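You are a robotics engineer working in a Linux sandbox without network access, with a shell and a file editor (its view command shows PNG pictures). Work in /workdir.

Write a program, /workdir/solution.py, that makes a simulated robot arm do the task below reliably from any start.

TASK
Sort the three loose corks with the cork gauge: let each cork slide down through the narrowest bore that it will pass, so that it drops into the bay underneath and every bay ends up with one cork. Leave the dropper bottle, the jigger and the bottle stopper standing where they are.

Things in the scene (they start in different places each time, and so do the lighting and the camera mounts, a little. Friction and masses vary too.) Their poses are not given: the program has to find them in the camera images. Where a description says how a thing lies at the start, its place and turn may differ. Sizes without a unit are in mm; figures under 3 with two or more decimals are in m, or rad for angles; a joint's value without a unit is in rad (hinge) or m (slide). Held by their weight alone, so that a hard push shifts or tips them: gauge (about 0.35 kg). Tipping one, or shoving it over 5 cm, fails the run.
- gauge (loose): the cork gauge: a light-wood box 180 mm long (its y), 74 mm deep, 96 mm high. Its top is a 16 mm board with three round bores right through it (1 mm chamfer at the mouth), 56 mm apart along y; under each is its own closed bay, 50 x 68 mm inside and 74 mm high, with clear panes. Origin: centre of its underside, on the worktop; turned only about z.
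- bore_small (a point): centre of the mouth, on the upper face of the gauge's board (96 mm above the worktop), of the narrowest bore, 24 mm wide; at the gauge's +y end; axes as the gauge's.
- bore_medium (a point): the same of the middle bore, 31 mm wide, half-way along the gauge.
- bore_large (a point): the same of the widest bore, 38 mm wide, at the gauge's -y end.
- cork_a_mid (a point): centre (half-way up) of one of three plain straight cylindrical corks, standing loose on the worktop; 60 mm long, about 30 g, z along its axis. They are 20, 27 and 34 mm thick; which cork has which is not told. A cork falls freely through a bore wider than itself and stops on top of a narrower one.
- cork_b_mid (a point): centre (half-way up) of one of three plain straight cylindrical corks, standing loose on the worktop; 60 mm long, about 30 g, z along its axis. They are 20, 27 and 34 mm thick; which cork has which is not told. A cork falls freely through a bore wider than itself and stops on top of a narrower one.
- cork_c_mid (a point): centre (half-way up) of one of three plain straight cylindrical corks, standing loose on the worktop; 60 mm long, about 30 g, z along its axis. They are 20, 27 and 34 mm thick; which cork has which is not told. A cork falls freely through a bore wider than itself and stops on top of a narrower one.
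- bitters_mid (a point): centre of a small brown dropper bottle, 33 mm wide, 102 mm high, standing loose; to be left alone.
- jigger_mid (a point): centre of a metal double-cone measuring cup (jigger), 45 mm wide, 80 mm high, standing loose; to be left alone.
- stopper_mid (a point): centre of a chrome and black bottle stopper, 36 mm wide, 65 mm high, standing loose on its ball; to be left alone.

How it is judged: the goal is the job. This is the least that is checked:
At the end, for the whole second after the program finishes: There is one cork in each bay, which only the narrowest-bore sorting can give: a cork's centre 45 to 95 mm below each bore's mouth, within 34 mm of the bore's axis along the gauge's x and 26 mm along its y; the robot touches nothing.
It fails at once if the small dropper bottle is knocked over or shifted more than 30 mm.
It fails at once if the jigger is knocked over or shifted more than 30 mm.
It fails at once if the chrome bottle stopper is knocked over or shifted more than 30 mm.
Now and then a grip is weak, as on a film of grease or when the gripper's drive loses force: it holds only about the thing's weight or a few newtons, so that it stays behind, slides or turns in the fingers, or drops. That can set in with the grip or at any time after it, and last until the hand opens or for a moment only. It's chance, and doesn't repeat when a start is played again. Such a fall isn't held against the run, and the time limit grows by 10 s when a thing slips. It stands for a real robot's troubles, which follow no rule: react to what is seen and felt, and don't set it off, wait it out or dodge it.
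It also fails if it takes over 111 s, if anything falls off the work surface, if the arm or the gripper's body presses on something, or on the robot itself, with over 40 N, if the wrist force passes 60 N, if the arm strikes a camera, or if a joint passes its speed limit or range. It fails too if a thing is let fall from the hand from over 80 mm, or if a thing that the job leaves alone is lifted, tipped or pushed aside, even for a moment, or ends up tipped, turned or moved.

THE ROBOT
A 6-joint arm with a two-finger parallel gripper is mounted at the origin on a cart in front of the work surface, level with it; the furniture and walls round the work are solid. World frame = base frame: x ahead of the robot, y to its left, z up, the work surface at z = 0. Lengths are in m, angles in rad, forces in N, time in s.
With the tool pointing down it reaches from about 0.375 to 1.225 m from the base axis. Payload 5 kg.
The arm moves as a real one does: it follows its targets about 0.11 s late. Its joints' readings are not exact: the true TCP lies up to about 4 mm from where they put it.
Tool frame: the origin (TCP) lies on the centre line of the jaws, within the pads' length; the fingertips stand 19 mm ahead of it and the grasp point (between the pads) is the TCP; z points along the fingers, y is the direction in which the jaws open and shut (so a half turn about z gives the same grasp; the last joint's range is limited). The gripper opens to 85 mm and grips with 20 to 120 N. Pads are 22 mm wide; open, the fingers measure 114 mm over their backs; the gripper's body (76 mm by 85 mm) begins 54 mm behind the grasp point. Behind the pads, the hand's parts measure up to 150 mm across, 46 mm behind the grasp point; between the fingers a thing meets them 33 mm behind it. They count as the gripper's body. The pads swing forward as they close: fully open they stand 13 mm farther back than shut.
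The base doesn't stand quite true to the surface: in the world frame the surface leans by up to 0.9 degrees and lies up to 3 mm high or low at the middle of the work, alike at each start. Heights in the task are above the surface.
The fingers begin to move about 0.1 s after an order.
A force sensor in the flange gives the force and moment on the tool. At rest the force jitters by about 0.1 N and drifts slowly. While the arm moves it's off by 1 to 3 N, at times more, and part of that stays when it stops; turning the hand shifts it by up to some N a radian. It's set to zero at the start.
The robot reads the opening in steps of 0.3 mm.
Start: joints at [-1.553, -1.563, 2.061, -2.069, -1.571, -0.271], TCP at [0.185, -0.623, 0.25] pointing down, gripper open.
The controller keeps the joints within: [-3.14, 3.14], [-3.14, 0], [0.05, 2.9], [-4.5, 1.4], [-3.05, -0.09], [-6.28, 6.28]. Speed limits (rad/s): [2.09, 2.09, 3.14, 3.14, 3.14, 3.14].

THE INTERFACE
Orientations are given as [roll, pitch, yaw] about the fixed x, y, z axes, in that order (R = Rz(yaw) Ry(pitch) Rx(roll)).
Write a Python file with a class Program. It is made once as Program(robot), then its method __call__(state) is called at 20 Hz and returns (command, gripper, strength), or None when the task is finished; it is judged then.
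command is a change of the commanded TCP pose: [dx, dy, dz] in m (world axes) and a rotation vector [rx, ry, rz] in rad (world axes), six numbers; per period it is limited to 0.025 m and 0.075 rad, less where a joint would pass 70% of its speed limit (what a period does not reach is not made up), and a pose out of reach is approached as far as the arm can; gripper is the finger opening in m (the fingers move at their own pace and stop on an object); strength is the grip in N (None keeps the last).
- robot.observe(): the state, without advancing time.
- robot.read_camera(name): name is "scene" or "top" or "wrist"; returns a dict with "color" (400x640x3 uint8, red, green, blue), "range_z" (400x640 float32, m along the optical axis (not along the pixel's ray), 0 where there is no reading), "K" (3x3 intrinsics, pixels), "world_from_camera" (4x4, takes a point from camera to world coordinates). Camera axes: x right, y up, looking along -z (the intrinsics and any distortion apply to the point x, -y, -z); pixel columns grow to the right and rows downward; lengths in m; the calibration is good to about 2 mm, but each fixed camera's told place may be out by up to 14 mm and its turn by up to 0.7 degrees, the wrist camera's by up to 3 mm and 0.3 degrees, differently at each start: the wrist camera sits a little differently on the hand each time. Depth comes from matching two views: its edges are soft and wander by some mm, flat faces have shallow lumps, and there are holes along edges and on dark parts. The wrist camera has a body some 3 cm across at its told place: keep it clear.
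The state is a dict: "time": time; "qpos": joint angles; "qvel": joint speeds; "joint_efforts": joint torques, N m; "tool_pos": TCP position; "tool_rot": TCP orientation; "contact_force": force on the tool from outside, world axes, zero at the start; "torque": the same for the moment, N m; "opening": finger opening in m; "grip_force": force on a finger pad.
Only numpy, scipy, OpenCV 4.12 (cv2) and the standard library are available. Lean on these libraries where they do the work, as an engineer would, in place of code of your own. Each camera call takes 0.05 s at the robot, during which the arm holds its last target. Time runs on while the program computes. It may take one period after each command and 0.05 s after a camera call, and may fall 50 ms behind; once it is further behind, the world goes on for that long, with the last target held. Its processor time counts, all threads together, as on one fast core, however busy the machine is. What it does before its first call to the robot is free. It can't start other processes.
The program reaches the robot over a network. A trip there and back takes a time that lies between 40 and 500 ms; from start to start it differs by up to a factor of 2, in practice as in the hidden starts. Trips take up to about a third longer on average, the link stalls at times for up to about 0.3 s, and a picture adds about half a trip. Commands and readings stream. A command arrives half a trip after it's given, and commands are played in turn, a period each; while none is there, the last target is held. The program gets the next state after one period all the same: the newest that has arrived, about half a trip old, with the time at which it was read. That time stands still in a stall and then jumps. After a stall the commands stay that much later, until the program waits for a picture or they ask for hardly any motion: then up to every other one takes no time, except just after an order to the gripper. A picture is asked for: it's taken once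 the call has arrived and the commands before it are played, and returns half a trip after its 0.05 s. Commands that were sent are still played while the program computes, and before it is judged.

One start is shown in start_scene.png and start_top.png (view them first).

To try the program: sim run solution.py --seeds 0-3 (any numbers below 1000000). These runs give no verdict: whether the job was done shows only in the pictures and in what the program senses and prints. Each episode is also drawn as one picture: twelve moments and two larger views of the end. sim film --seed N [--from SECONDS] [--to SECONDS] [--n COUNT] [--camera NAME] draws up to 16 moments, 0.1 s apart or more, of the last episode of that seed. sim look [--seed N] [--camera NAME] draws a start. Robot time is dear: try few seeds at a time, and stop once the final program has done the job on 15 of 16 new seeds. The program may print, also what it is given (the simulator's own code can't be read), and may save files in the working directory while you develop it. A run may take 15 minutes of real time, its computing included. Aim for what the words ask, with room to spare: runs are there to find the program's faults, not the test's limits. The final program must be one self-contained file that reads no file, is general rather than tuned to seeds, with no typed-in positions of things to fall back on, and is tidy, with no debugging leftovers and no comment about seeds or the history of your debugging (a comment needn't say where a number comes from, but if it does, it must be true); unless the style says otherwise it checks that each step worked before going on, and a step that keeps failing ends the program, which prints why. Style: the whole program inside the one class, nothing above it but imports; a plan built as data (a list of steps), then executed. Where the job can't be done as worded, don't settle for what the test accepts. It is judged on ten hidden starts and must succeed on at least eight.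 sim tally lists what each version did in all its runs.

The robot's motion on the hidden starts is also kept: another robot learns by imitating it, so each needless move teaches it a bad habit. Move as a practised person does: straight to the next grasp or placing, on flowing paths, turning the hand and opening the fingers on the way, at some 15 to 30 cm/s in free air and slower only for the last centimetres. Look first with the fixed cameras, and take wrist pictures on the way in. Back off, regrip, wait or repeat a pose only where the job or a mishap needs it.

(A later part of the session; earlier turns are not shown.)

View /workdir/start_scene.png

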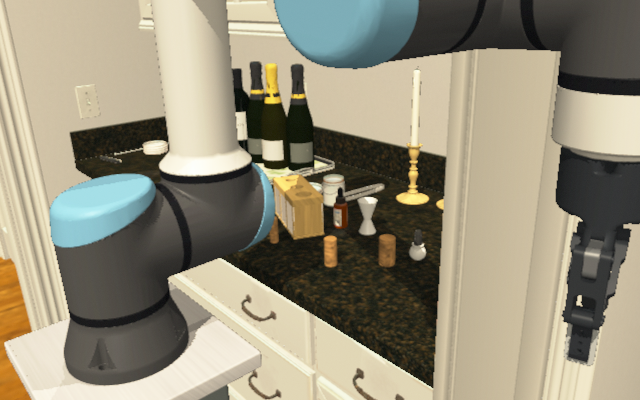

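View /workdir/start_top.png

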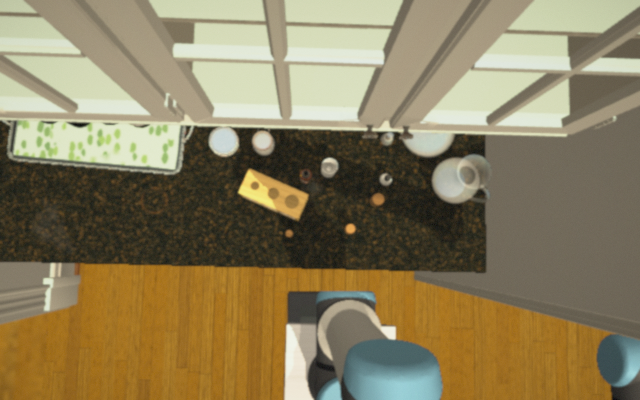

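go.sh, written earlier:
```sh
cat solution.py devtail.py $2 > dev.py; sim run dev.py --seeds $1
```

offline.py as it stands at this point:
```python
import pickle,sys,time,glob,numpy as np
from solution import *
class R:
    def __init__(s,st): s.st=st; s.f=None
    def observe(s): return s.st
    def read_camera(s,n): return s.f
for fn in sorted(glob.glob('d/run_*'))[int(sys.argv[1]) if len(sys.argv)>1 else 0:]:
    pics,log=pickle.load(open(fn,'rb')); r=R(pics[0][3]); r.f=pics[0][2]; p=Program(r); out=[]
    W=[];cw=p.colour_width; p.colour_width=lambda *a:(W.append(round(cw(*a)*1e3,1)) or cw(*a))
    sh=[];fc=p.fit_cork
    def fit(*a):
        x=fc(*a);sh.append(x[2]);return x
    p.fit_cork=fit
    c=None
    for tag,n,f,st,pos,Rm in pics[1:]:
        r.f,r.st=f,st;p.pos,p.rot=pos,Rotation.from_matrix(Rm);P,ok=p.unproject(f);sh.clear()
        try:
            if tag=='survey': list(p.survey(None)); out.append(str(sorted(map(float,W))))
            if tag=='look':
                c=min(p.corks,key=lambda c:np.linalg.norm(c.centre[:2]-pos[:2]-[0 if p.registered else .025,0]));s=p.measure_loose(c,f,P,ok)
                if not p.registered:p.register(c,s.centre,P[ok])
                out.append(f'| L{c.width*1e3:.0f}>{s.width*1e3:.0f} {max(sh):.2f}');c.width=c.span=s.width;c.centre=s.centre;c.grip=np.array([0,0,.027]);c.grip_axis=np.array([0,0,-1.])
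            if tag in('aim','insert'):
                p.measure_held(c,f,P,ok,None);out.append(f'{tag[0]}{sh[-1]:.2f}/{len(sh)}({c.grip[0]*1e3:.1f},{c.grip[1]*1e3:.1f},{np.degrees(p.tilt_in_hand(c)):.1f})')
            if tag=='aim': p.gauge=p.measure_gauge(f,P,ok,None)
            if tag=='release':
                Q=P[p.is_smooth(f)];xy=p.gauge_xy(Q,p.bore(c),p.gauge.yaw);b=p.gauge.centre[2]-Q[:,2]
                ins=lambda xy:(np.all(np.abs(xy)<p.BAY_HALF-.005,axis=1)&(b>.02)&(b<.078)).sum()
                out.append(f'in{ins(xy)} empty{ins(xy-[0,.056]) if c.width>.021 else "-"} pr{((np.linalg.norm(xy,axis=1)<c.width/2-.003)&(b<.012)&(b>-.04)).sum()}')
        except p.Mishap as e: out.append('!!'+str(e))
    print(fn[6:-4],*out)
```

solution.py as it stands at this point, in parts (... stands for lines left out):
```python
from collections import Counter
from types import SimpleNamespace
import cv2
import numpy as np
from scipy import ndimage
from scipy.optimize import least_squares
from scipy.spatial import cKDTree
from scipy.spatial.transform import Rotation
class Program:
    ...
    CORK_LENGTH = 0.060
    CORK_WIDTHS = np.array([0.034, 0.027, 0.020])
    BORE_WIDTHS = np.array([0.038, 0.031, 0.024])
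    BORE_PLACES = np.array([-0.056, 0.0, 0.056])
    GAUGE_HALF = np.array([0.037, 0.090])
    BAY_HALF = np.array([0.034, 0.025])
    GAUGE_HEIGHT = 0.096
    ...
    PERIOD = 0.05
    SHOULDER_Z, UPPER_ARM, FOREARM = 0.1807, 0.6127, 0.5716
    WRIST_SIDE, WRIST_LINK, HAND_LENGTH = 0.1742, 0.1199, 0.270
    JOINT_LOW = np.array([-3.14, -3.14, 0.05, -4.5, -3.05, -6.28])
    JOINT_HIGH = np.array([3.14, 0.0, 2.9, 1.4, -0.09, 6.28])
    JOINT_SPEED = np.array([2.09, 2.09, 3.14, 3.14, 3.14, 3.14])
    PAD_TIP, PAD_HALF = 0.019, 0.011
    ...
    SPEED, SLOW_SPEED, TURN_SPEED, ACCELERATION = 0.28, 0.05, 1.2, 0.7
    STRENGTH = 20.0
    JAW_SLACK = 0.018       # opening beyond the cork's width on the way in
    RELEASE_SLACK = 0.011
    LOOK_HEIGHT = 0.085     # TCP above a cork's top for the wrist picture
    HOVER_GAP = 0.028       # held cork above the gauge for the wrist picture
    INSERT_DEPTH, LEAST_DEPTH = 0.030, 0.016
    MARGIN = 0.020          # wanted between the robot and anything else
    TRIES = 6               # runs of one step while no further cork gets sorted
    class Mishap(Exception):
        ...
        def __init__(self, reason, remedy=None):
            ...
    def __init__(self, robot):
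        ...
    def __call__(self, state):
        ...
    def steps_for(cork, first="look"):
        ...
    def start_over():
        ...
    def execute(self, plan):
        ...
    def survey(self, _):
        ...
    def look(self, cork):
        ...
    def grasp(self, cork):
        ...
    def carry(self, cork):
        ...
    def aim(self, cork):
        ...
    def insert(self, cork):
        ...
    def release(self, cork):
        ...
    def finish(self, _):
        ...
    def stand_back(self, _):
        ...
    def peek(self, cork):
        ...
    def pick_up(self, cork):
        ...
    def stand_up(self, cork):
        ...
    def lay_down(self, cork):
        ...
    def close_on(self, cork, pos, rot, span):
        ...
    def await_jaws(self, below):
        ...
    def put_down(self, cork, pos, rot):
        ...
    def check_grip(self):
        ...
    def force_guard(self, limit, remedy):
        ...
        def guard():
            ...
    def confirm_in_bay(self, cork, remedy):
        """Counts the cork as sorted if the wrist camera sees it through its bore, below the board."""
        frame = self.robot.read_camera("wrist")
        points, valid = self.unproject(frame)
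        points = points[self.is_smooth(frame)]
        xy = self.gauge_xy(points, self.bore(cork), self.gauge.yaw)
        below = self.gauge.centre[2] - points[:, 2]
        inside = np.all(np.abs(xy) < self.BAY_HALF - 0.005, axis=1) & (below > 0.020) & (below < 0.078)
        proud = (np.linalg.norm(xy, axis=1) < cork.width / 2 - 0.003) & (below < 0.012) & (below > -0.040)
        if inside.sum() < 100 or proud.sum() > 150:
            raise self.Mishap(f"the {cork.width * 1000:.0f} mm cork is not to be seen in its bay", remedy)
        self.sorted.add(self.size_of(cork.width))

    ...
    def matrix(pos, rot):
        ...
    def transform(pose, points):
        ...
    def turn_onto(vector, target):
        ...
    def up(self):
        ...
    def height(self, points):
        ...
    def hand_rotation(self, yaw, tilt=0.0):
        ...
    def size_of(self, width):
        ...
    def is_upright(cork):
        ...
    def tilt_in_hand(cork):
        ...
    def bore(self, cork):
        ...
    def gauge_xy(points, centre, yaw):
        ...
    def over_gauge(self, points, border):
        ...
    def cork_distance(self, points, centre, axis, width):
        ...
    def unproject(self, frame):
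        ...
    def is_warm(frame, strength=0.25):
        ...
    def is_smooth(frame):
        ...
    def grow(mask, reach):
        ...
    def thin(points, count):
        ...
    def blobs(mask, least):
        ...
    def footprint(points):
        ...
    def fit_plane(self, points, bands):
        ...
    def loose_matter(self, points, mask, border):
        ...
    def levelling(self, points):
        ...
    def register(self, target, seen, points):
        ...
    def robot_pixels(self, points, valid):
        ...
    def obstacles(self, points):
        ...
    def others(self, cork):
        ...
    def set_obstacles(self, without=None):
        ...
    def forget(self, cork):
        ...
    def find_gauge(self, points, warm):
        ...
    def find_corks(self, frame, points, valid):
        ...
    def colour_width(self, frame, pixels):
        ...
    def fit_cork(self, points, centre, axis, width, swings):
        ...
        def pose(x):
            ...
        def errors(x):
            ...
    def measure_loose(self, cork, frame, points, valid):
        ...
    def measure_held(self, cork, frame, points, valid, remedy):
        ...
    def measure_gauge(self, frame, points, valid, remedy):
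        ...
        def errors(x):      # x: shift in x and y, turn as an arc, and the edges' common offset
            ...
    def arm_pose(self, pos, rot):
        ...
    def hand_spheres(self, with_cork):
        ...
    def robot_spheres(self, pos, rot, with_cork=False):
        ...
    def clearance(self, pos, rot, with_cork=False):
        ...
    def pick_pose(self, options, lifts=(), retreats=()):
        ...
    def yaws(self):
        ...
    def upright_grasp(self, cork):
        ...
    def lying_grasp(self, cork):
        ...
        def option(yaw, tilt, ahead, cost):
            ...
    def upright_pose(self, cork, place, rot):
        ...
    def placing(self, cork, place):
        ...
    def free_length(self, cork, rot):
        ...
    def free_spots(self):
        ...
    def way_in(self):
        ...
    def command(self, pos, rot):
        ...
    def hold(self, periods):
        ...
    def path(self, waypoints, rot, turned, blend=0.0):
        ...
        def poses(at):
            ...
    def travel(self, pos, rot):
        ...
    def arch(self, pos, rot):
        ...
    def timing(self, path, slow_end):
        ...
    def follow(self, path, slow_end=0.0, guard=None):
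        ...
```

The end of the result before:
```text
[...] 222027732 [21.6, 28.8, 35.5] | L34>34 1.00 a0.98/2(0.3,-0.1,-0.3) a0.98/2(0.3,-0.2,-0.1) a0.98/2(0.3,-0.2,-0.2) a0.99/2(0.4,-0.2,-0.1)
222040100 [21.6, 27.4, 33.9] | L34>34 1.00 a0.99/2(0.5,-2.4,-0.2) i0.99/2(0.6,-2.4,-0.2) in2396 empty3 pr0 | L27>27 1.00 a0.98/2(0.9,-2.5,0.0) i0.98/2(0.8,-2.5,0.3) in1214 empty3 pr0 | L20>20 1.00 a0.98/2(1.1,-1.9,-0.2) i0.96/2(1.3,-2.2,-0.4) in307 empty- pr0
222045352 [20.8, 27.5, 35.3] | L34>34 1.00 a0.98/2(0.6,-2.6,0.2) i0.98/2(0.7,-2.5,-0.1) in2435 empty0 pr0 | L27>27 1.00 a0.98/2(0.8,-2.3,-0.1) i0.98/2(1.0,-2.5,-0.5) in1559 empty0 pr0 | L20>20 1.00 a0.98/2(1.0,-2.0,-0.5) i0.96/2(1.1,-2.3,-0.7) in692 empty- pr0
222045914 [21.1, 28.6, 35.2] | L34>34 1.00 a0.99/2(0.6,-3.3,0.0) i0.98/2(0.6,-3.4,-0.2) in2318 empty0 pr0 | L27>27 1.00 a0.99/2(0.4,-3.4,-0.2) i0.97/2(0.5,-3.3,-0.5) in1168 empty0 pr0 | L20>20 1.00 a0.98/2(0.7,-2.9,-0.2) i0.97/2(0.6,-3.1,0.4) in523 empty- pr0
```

```bash
cd /workdir; sed -i 's/inside.sum() < 100/inside.sum() < 60/' solution.py
python3 - <<'E'
s=open('offline.py').read()
s=s.replace("            if tag=='release':\n","""            if tag=='release' and len(sys.argv)>2:
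                g0=p.bore(c);p.gauge=p.measure_gauge(f,P,ok,None);tip=p.pos+p.rot.apply(c.grip)
                print(' cork-bore',((tip-p.bore(c))[:2]*1e3).round(1),'gauge moved',((p.bore(c)-g0)*1e3).round(1),end=';')
            elif tag=='release':
""").replace("print(fn[6:-4],*out)","print(fn[6:-4],*(out if len(sys.argv)<3 else []))")
open('offline.py','w').write(s)
E
OMP_NUM_THREADS=1 python3 offline.py 0 1
cat > inj.py <<'E'
_Dev=Program
class Program(_Dev):
    """drops the first cork carried of each size at a given moment of the carry"""
    def __init__(s,robot):
        super().__init__(robot); s.k=0; s.done=set(); s.left=0
    def __call__(s,st):
        r=super().__call__(st)
        if r is None: return r
        s.k=s.k+1 if s.cur=='carry' else 0
        if s.held and s.cur=='carry':
            z=s.size_of(s.held.width)
            if z not in s.done and s.k==WHEN[z]: s.done.add(z); s.left=6; s.w=s.held.width+.004; print('INJECT drop',s.pos.round(3))
        if s.left: s.left-=1; return r[0],s.w,r[2]
        return r
E
echo "WHEN=[1,17,14]" > w.py; sh go.sh 4,9,11 "inj.py w.py"| grep -v -e ' release $' -e ' finish'
```

```text
 cork-bore [-0.5  0.5] gauge moved [ 0.6 -0.4 -0.1]; cork-bore [-0.3  0.7] gauge moved [ 0.3 -0.6 -0.1]; cork-bore [-0.5  0.8] gauge moved [ 0.4 -0.7 -0.2];221957173
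 cork-bore [-0.7  0.3] gauge moved [ 0.7 -0.2 -0.2]; cork-bore [-0.3  0.1] gauge moved [ 0.5  0.  -0.2]; cork-bore [-0.9  0.9] gauge moved [ 0.6 -0.  -0.1];221958389
 cork-bore [-0.6 -0.1] gauge moved [ 0.6 -0.  -0. ]; cork-bore [-0.4 -0. ] gauge moved [ 0.3 -0.  -0. ]; cork-bore [-0.4  0. ] gauge moved [ 0.3  0.1 -0.1];221960365
 cork-bore [-0.7  0.1] gauge moved [ 0.6 -0.  -0.1]; cork-bore [-0.2  0.2] gauge moved [ 0.4 -0.1 -0.1]; cork-bore [-0.2 -0.1] gauge moved [ 0.4  0.1 -0.2];222011322
 cork-bore [-0.9  0.4] gauge moved [ 0.9 -0.3 -0.1]; cork-bore [-0.6  0.3] gauge moved [ 0.3 -0.1 -0. ]; cork-bore [-0.3  0.2] gauge moved [ 0.5 -0.  -0.1];222011963
 cork-bore [-0.9  0.2] gauge moved [ 0.9 -0.1 -0.2]; cork-bore [-0.1  0.3] gauge moved [ 0.3 -0.2 -0.2]; cork-bore [-0.6 -0. ] gauge moved [ 0.7 -0.1 -0.2];222012707
 cork-bore [-0.3  0.6] gauge moved [ 0.4 -0.5 -0.1]; cork-bore [-0.7  0. ] gauge moved [ 0.7 -0.3 -0.1];222019612
222027732
 cork-bore [-0.8  0.1] gauge moved [ 0.9 -0.   0. ]; cork-bore [-0.6  0.2] gauge moved [ 0.5 -0.2  0. ]; cork-bore [-0.6  0.3] gauge moved [ 0.8  0.1 -0. ];222040100
 cork-bore [-0.7 -0. ] gauge moved [ 0.8  0.1 -0.3]; cork-bore [-0.4  0.1] gauge moved [ 0.6  0.1 -0.2]; cork-bore [-0.4  0.2] gauge moved [ 0.5  0.1 -0.2];222045352
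 cork-bore [-0.5  0.5] gauge moved [ 0.5 -0.4 -0.1]; cork-bore [-0.3  0.4] gauge moved [ 0.4 -0.6 -0.1]; cork-bore [-0.7  0.5] gauge moved [ 0.5 -0.2 -0. ];222045914
seed 4: ran (50.0 s, 0.87 s of it while the program computed)
  peaks (forces smoothed over 0.04 s; joint_speed as a share of its limit): {'wrist_N': 4.16, 'joint_speed': 0.41}
  printed:
      0.2 survey [([0.455, 0.067, 0.03], 0.034, True), ([0.478, -0.123, 0.03], 0.027, True), ([0.529, 0.058, 0.03], 0.02, True)] 
      0.2 look c=[0.46  0.065 0.028] w=0.034 ax=[0. 0. 1.] d=[-0.  0. -0.] yaw=[180.   0.   0.] ['L0.93 gap20']
      4.6 grasp  dF=[1.1 3.1 4.9] 
    INJECT drop [0.46  0.065 0.055]
      6.7 carry minGF=0.0 open=0.0003 ['L0.26 gap20']
    Step 'carry' failed: the cork slipped out of the fingers
      7.6 look c=[0.46  0.067 0.028] w=0.034 ax=[ 0.   -0.01  1.  ] d=[0.  1.8 0.3] yaw=[-179.    0.    0.] ['L0.10 gap20']
      8.5 grasp  dF=[2.7 0.9 5.2] 
     10.4 carry minGF=19.4 open=0.0318 ['L0.26 gap20']
     11.9 aim grip=[ 0.7 -1.3 27.3] tilt=-0.0 g=[457.9 259.2  95.4] -25.8 
     12.2 insert grip=[ 0.8 -1.4 27.2] tilt=-0.4 g=[457.9 259.2  95.4] -25.8 dF=[2.9 1.1 2.3] 
     13.8 release  
     14.1 look c=[ 0.486 -0.121  0.027] w=0.027 ax=[ 0.   -0.01  1.  ] d=[3.4 3.1 1.7] yaw=[-179.    0.    0.] ['L0.35 gap4']
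     16.3 grasp  dF=[1.4 3.1 2.8] 
    INJECT drop [ 0.482 -0.055  0.19 ]
     18.2 carry minGF=0.0 open=0.0000 ['L0.49 gap20']
    Step 'carry' failed: the cork slipped out of the fingers
     20.0 stand_back  ['L0.48 gap20']
     22.4 survey [([0.478, -0.029, 0.026], 0.027, True), ([0.532, 0.053, 0.027], 0.02, True)] 
     22.4 look c=[ 0.481 -0.026  0.027] w=0.027 ax=[ 0.   -0.01  1.  ] d=[2.6 2.9 1. ] yaw=[-179.    0.    0.] ['L0.37 gap20']
     24.7 grasp  dF=[2.8 2.3 2. ] 
     26.5 carry minGF=19.5 open=0.0248 ['L0.39 gap20']
     28.4 aim grip=[ 0.2 -1.3 27.2] tilt=-0.1 g=[457.6 259.2  95.4] -25.8 
     28.8 insert grip=[ 0.4 -1.3 27.2] tilt=-0.5 g=[457.6 259.2  95.4] -25.8 dF=[1.7 2.9 2.1] 
     30.4 release  
     30.6 look c=[0.535 0.055 0.028] w=0.02 ax=[ 0.   -0.01  1.  ] d=[3.3 1.8 0.9] yaw=[-179.    0.    0.] ['L0.24 gap2']
     32.5 grasp  dF=[1.6 1.7 3.7] 
    INJECT drop [0.529 0.085 0.172]
     34.3 carry minGF=0.0 open=0.0000 ['L0.36 gap20']
    Step 'carry' failed: the cork slipped out of the fingers
     35.9 stand_back  ['L0.60 gap20']
     38.8 survey [([0.523, 0.105, 0.028], 0.02, True)] 
     38.8 look c=[0.525 0.108 0.028] w=0.02 ax=[ 0.   -0.01  1.  ] d=[2.5 3.3 0.5] yaw=[-179.    0.    0.] ['L0.50 gap20']
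     41.7 grasp  dF=[3.5 3.7 2.6] 
     43.7 carry minGF=19.4 open=0.0177 ['L0.31 gap20']
     45.4 aim grip=[ 0.4 -1.1 26.9] tilt=-0.2 g=[457.6 259.7  95.4] -25.7 
     45.7 insert grip=[ 0.6 -1.  27. ] tilt=-0.8 g=[457.6 259.7  95.4] -25.7 dF=[0.6 0.7 2.9] 
     47.3 release  
    All three corks are in their bays.
    saved 222377880
seed 9: ran (48.5 s, 0.85 s of it while the program computed)
  peaks (forces smoothed over 0.04 s; joint_speed as a share of its limit): {'wrist_N': 3.95, 'joint_speed': 0.4}
  printed:
      0.2 survey [([0.445, 0.084, 0.03], 0.034, True), ([0.499, 0.041, 0.03], 0.027, True), ([0.419, -0.122, 0.03], 0.02, True)] 
      0.2 look c=[0.426 0.077 0.031] w=0.034 ax=[0. 0. 1.] d=[ 0. -0.  0.] yaw=[180.   0.  -0.] ['L0.91 gap20']
      4.4 grasp  dF=[1.3 3.4 2.8] 
    INJECT drop [0.426 0.077 0.058]
      6.2 carry minGF=0.0 open=0.0000 ['L0.30 gap20']
    Step 'carry' failed: the cork slipped out of the fingers
      7.1 look c=[0.426 0.078 0.031] w=0.034 ax=[ 0.   -0.01  1.  ] d=[-0.   0.8  0. ] yaw=[-179.    0.    0.] ['L0.10 gap20']
      8.1 grasp  dF=[2.3 1.1 4.3] 
      9.8 carry minGF=19.5 open=0.0318 ['L0.30 gap20']
     11.4 aim grip=[ 0.1 -0.1 27.1] tilt=0.0 g=[486.1 315.2  98.8] 0.1 
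     11.7 insert grip=[ 0.1 -0.2 27. ] tilt=0.0 g=[486.1 315.2  98.8] 0.1 dF=[1.  1.3 1.3] 
     13.2 release  
     13.5 look c=[0.48  0.036 0.031] w=0.027 ax=[ 0.   -0.01  1.  ] d=[0.6 1.5 0.5] yaw=[-179.    0.    0.] ['L0.24 gap3']
     15.2 grasp  dF=[2.4 2.  1.9] 
    INJECT drop [0.482 0.1   0.193]
     17.0 carry minGF=0.0 open=0.0000 ['L0.38 gap19']
    Step 'carry' failed: the cork slipped out of the fingers
     18.7 stand_back  ['L0.59 gap20']
     21.5 survey [([0.481, 0.125, 0.031], 0.027, True), ([0.398, -0.128, 0.028], 0.02, True)] 
     21.5 look c=[0.483 0.127 0.031] w=0.027 ax=[ 0.   -0.01  1.  ] d=[2.1 2.4 0.1] yaw=[-179.    0.    0.] ['L0.47 gap20']
     24.1 grasp  dF=[2.1 1.  3.2] 
     25.9 carry minGF=19.5 open=0.0248 ['L0.29 gap19']
     27.6 aim grip=[ 0.6 -0.4 27. ] tilt=0.0 g=[485.8 315.4  98.7] 0.3 
     27.8 insert grip=[ 0.6 -0.3 27.1] tilt=-0.2 g=[485.8 315.4  98.7] 0.3 dF=[1.  1.3 1.8] 
     29.3 release  
     29.6 look c=[ 0.401 -0.125  0.029] w=0.02 ax=[ 0.   -0.01  1.  ] d=[3.  3.5 1.1] yaw=[-179.    0.    0.] ['L0.47 gap-0']
     32.2 grasp  dF=[1.3 2.3 2.2] 
    INJECT drop [ 0.406 -0.097  0.173]
     34.0 carry minGF=0.0 open=0.0000 ['L0.61 gap20']
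    Step 'carry' failed: the cork slipped out of the fingers
     35.5 stand_back  ['L0.39 gap20']
     37.7 survey [([0.411, -0.083, 0.029], 0.02, True)] 
     37.7 look c=[ 0.412 -0.079  0.03 ] w=0.02 ax=[ 0.   -0.01  1.  ] d=[0.9 3.9 1. ] yaw=[-179.    0.    0.] ['L0.27 gap20']
     39.7 grasp  dF=[1.9 2.  3.5] 
     41.5 carry minGF=19.5 open=0.0177 ['L0.56 gap20']
     44.1 aim grip=[-1.1 -0.4 27. ] tilt=-0.1 g=[485.4 315.7  98.7] 0.3 
     44.4 insert grip=[-1.2 -0.2 27.1] tilt=0.1 g=[485.4 315.7  98.7] 0.3 dF=[1.4 2.5 2.1] 
     45.9 release  
    All three corks are in their bays.
    saved 222385603
seed 11: ran (83.14 s, 1.14 s of it while the program computed)
  peaks (forces smoothed over 0.04 s; joint_speed as a share of its limit): {'wrist_N': 3.67, 'joint_speed': 0.5}
  printed:
      0.3 survey [([0.42, -0.053, 0.03], 0.034, True), ([0.419, 0.156, 0.03], 0.027, True), ([0.48, -0.019, 0.03], 0.02, True)] 
      0.3 look c=[ 0.428 -0.048  0.028] w=0.034 ax=[0. 0. 1.] d=[ 0. -0.  0.] yaw=[180.   0.   0.] ['L0.82 gap20']
      4.3 grasp  dF=[1.4 2.9 5.5] ['L0.10 gap20']
    INJECT drop [ 0.428 -0.048  0.056]
      6.3 carry minGF=0.0 open=0.0000 ['L0.40 gap20']
    Step 'carry' failed: the cork slipped out of the fingers
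      7.2 look c=[ 0.429 -0.047  0.028] w=0.034 ax=[ 0.   -0.01  1.  ] d=[0.6 0.5 0.2] yaw=[-179.    0.    0.] ['L0.12 gap20']
      8.3 grasp  dF=[1.9 3.7 3.8] 
     10.3 carry minGF=19.5 open=0.0318 ['L0.40 gap20']
     12.3 aim grip=[ 0.4 -0.5 27.3] tilt=-0.0 g=[498.6 291.6  96.7] -27.9 
     12.7 insert grip=[-0.  -0.5 34.2] tilt=0.3 g=[498.6 291.6  96.7] -27.9 dF=[1.2 0.8 1.2] 
     14.3 release  
     14.6 look c=[0.429 0.158 0.03 ] w=0.027 ax=[ 0.   -0.01  1.  ] d=[ 1.1 -2.9 -0.6] yaw=[-179.   -0.   24.] ['L0.16 gap3']
     16.1 grasp  dF=[2.  1.3 2.7] 
    INJECT drop [0.452 0.203 0.193]
     18.1 carry minGF=0.0 open=0.0250 ['L0.26 gap18']
     19.6 aim grip=[ 0. -0. 27.] tilt=0.0 g=[498.6 291.6  96.7] -27.9 
    Step 'aim' failed: the cork slipped out of the fingers
     20.0 peek  ['L0.14 gap20']
    Step 'peek' failed: the 27 mm cork is not to be seen in its bay
     21.0 stand_back  ['L0.63 gap20']
     24.4 survey [([0.508, 0.162, 0.013], 0.027, False), ([0.491, -0.014, 0.028], 0.02, True)] 
     24.4 look c=[0.512 0.161 0.013] w=0.027 ax=[-0.73  0.68  0.01] d=[ 4.1 -0.9 -0.7] yaw=[-179.    0.    0.] ['L0.54 gap20']
     27.3 pick_up  ['L0.21 gap20']
     31.0 lay_down  ['L0.24 gap7']
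     34.2 look c=[0.46  0.078 0.012] w=0.027 ax=[-0.03  1.    0.01] d=[-4.2 -5.2 -3.1] yaw=[-179.    0.    0.] ['L0.41 gap20']
     36.1 pick_up  ['L0.43 gap20']
     40.6 stand_up grip=[-10.6  -0.5  22.3] tilt=58.8 g=[498.6 291.6  96.7] -27.9 ['L0.42 gap12']
     44.8 look c=[0.418 0.067 0.029] w=0.027 ax=[ 0.   -0.01  1.  ] d=[-5.7  4.7 -1.3] yaw=[-180.    0.  -36.] ['L0.29 gap20']
     46.4 grasp  dF=[2.  2.2 2.4] 
     48.3 carry minGF=19.5 open=0.0248 ['L0.34 gap20']
     50.1 aim grip=[ 0.6 -0.4 27.1] tilt=0.2 g=[499.1 293.8  97. ] -27.8 
     50.5 insert grip=[ 0.9 -0.5 27.2] tilt=-0.4 g=[499.1 293.8  97. ] -27.8 dF=[1.5 1.  1.2] 
     52.1 release  
     52.3 look c=[ 0.492 -0.012  0.029] w=0.02 ax=[ 0.   -0.01  1.  ] d=[1.7 2.3 0.3] yaw=[-180.    0.  -36.] ['L0.33 gap5']
     54.5 grasp  dF=[0.9 2.9 2.5] 
    INJECT drop [0.495 0.019 0.173]
     56.6 carry minGF=0.0 open=0.0000 ['L0.46 gap20']
    Step 'carry' failed: the cork slipped out of the fingers
     58.2 stand_back  ['L0.58 gap20']
     61.0 survey [([0.516, 0.087, 0.009], 0.02, False)] 
     61.0 look c=[0.517 0.088 0.009] w=0.02 ax=[0.37 0.93 0.01] d=[ 0.8  1.5 -0. ] yaw=[-179.    0.    0.] ['L0.48 gap20']
     63.8 pick_up  ['L0.56 gap20']
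     68.9 stand_up grip=[-6.2 -0.6 23.3] tilt=45.7 g=[499.1 293.8  97. ] -27.8 ['L0.46 gap10']
     73.2 look c=[0.46  0.078 0.029] w=0.02 ax=[ 0.   -0.01  1.  ] d=[-3.8  4.2 -1.2] yaw=[-180.    1.  -60.] ['L0.22 gap20']
     74.5 grasp  dF=[0.9 1.4 2.8] 
     76.5 carry minGF=19.5 open=0.0177 ['L0.38 gap20']
     78.3 aim grip=[ 0.3 -0.6 27.1] tilt=0.2 g=[499.8 295.1  97.4] -27.7 
     78.7 insert grip=[ 0.4 -0.4 27.1] tilt=-0.1 g=[499.8 295.1  97.4] -27.7 dF=[1.  2.4 1.2] 
     80.3 release  
    All three corks are in their bays.
    saved 222416081
seed 4 drawn, picture: /workdir/pics/film_20_4.png
seed 9 drawn, picture: /workdir/pics/film_20_9.png
seed 11 drawn, picture: /workdir/pics/film_20_11.png
3 run
```

```bash
cd /workdir; python3 -c "
import pickle
pics,log=pickle.load(open('d/run_222416081.pkl','rb'))
print([(round(s['time'],1),round(s['grip_force'],1),round(s['opening']*1e3,1)) for c,s,p,o in log if 12<s['time']<14.6])"; sim film --seed 11 --from 27 --to 47 --n 16
```

```text
[(12.0, 19.9, 31.8), (12.1, 19.9, 31.8), (12.2, 19.9, 31.8), (12.2, 19.9, 31.8), (12.3, 19.9, 31.8), (12.8, 19.9, 31.8), (12.8, 8.2, 32.4), (12.9, 3.5, 32.6), (12.9, 2.7, 32.6), (13.0, 2.4, 32.6), (13.0, 19.9, 31.6), (13.1, 19.8, 31.6), (13.1, 19.8, 31.6), (13.2, 19.8, 31.6), (13.2, 19.8, 31.6), (13.3, 19.8, 31.6), (13.3, 19.9, 31.6), (13.4, 19.9, 31.6), (13.4, 19.9, 31.6), (13.5, 19.9, 31.6), (13.5, 19.9, 31.6), (13.6, 19.9, 31.6), (13.6, 19.9, 31.6), (13.7, 19.9, 31.6), (13.7, 19.9, 31.6), (13.8, 19.9, 31.6), (13.8, 19.9, 31.6), (13.9, 19.9, 31.6), (13.9, 19.9, 31.6), (14.4, 19.9, 31.6), (14.4, 19.9, 31.6), (14.5, 19.9, 31.6), (14.5, 19.9, 31.6), (14.6, 19.9, 31.6)]
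picture: /workdir/pics/part_0_11.png
```

View /workdir/pics/part_0_11.png

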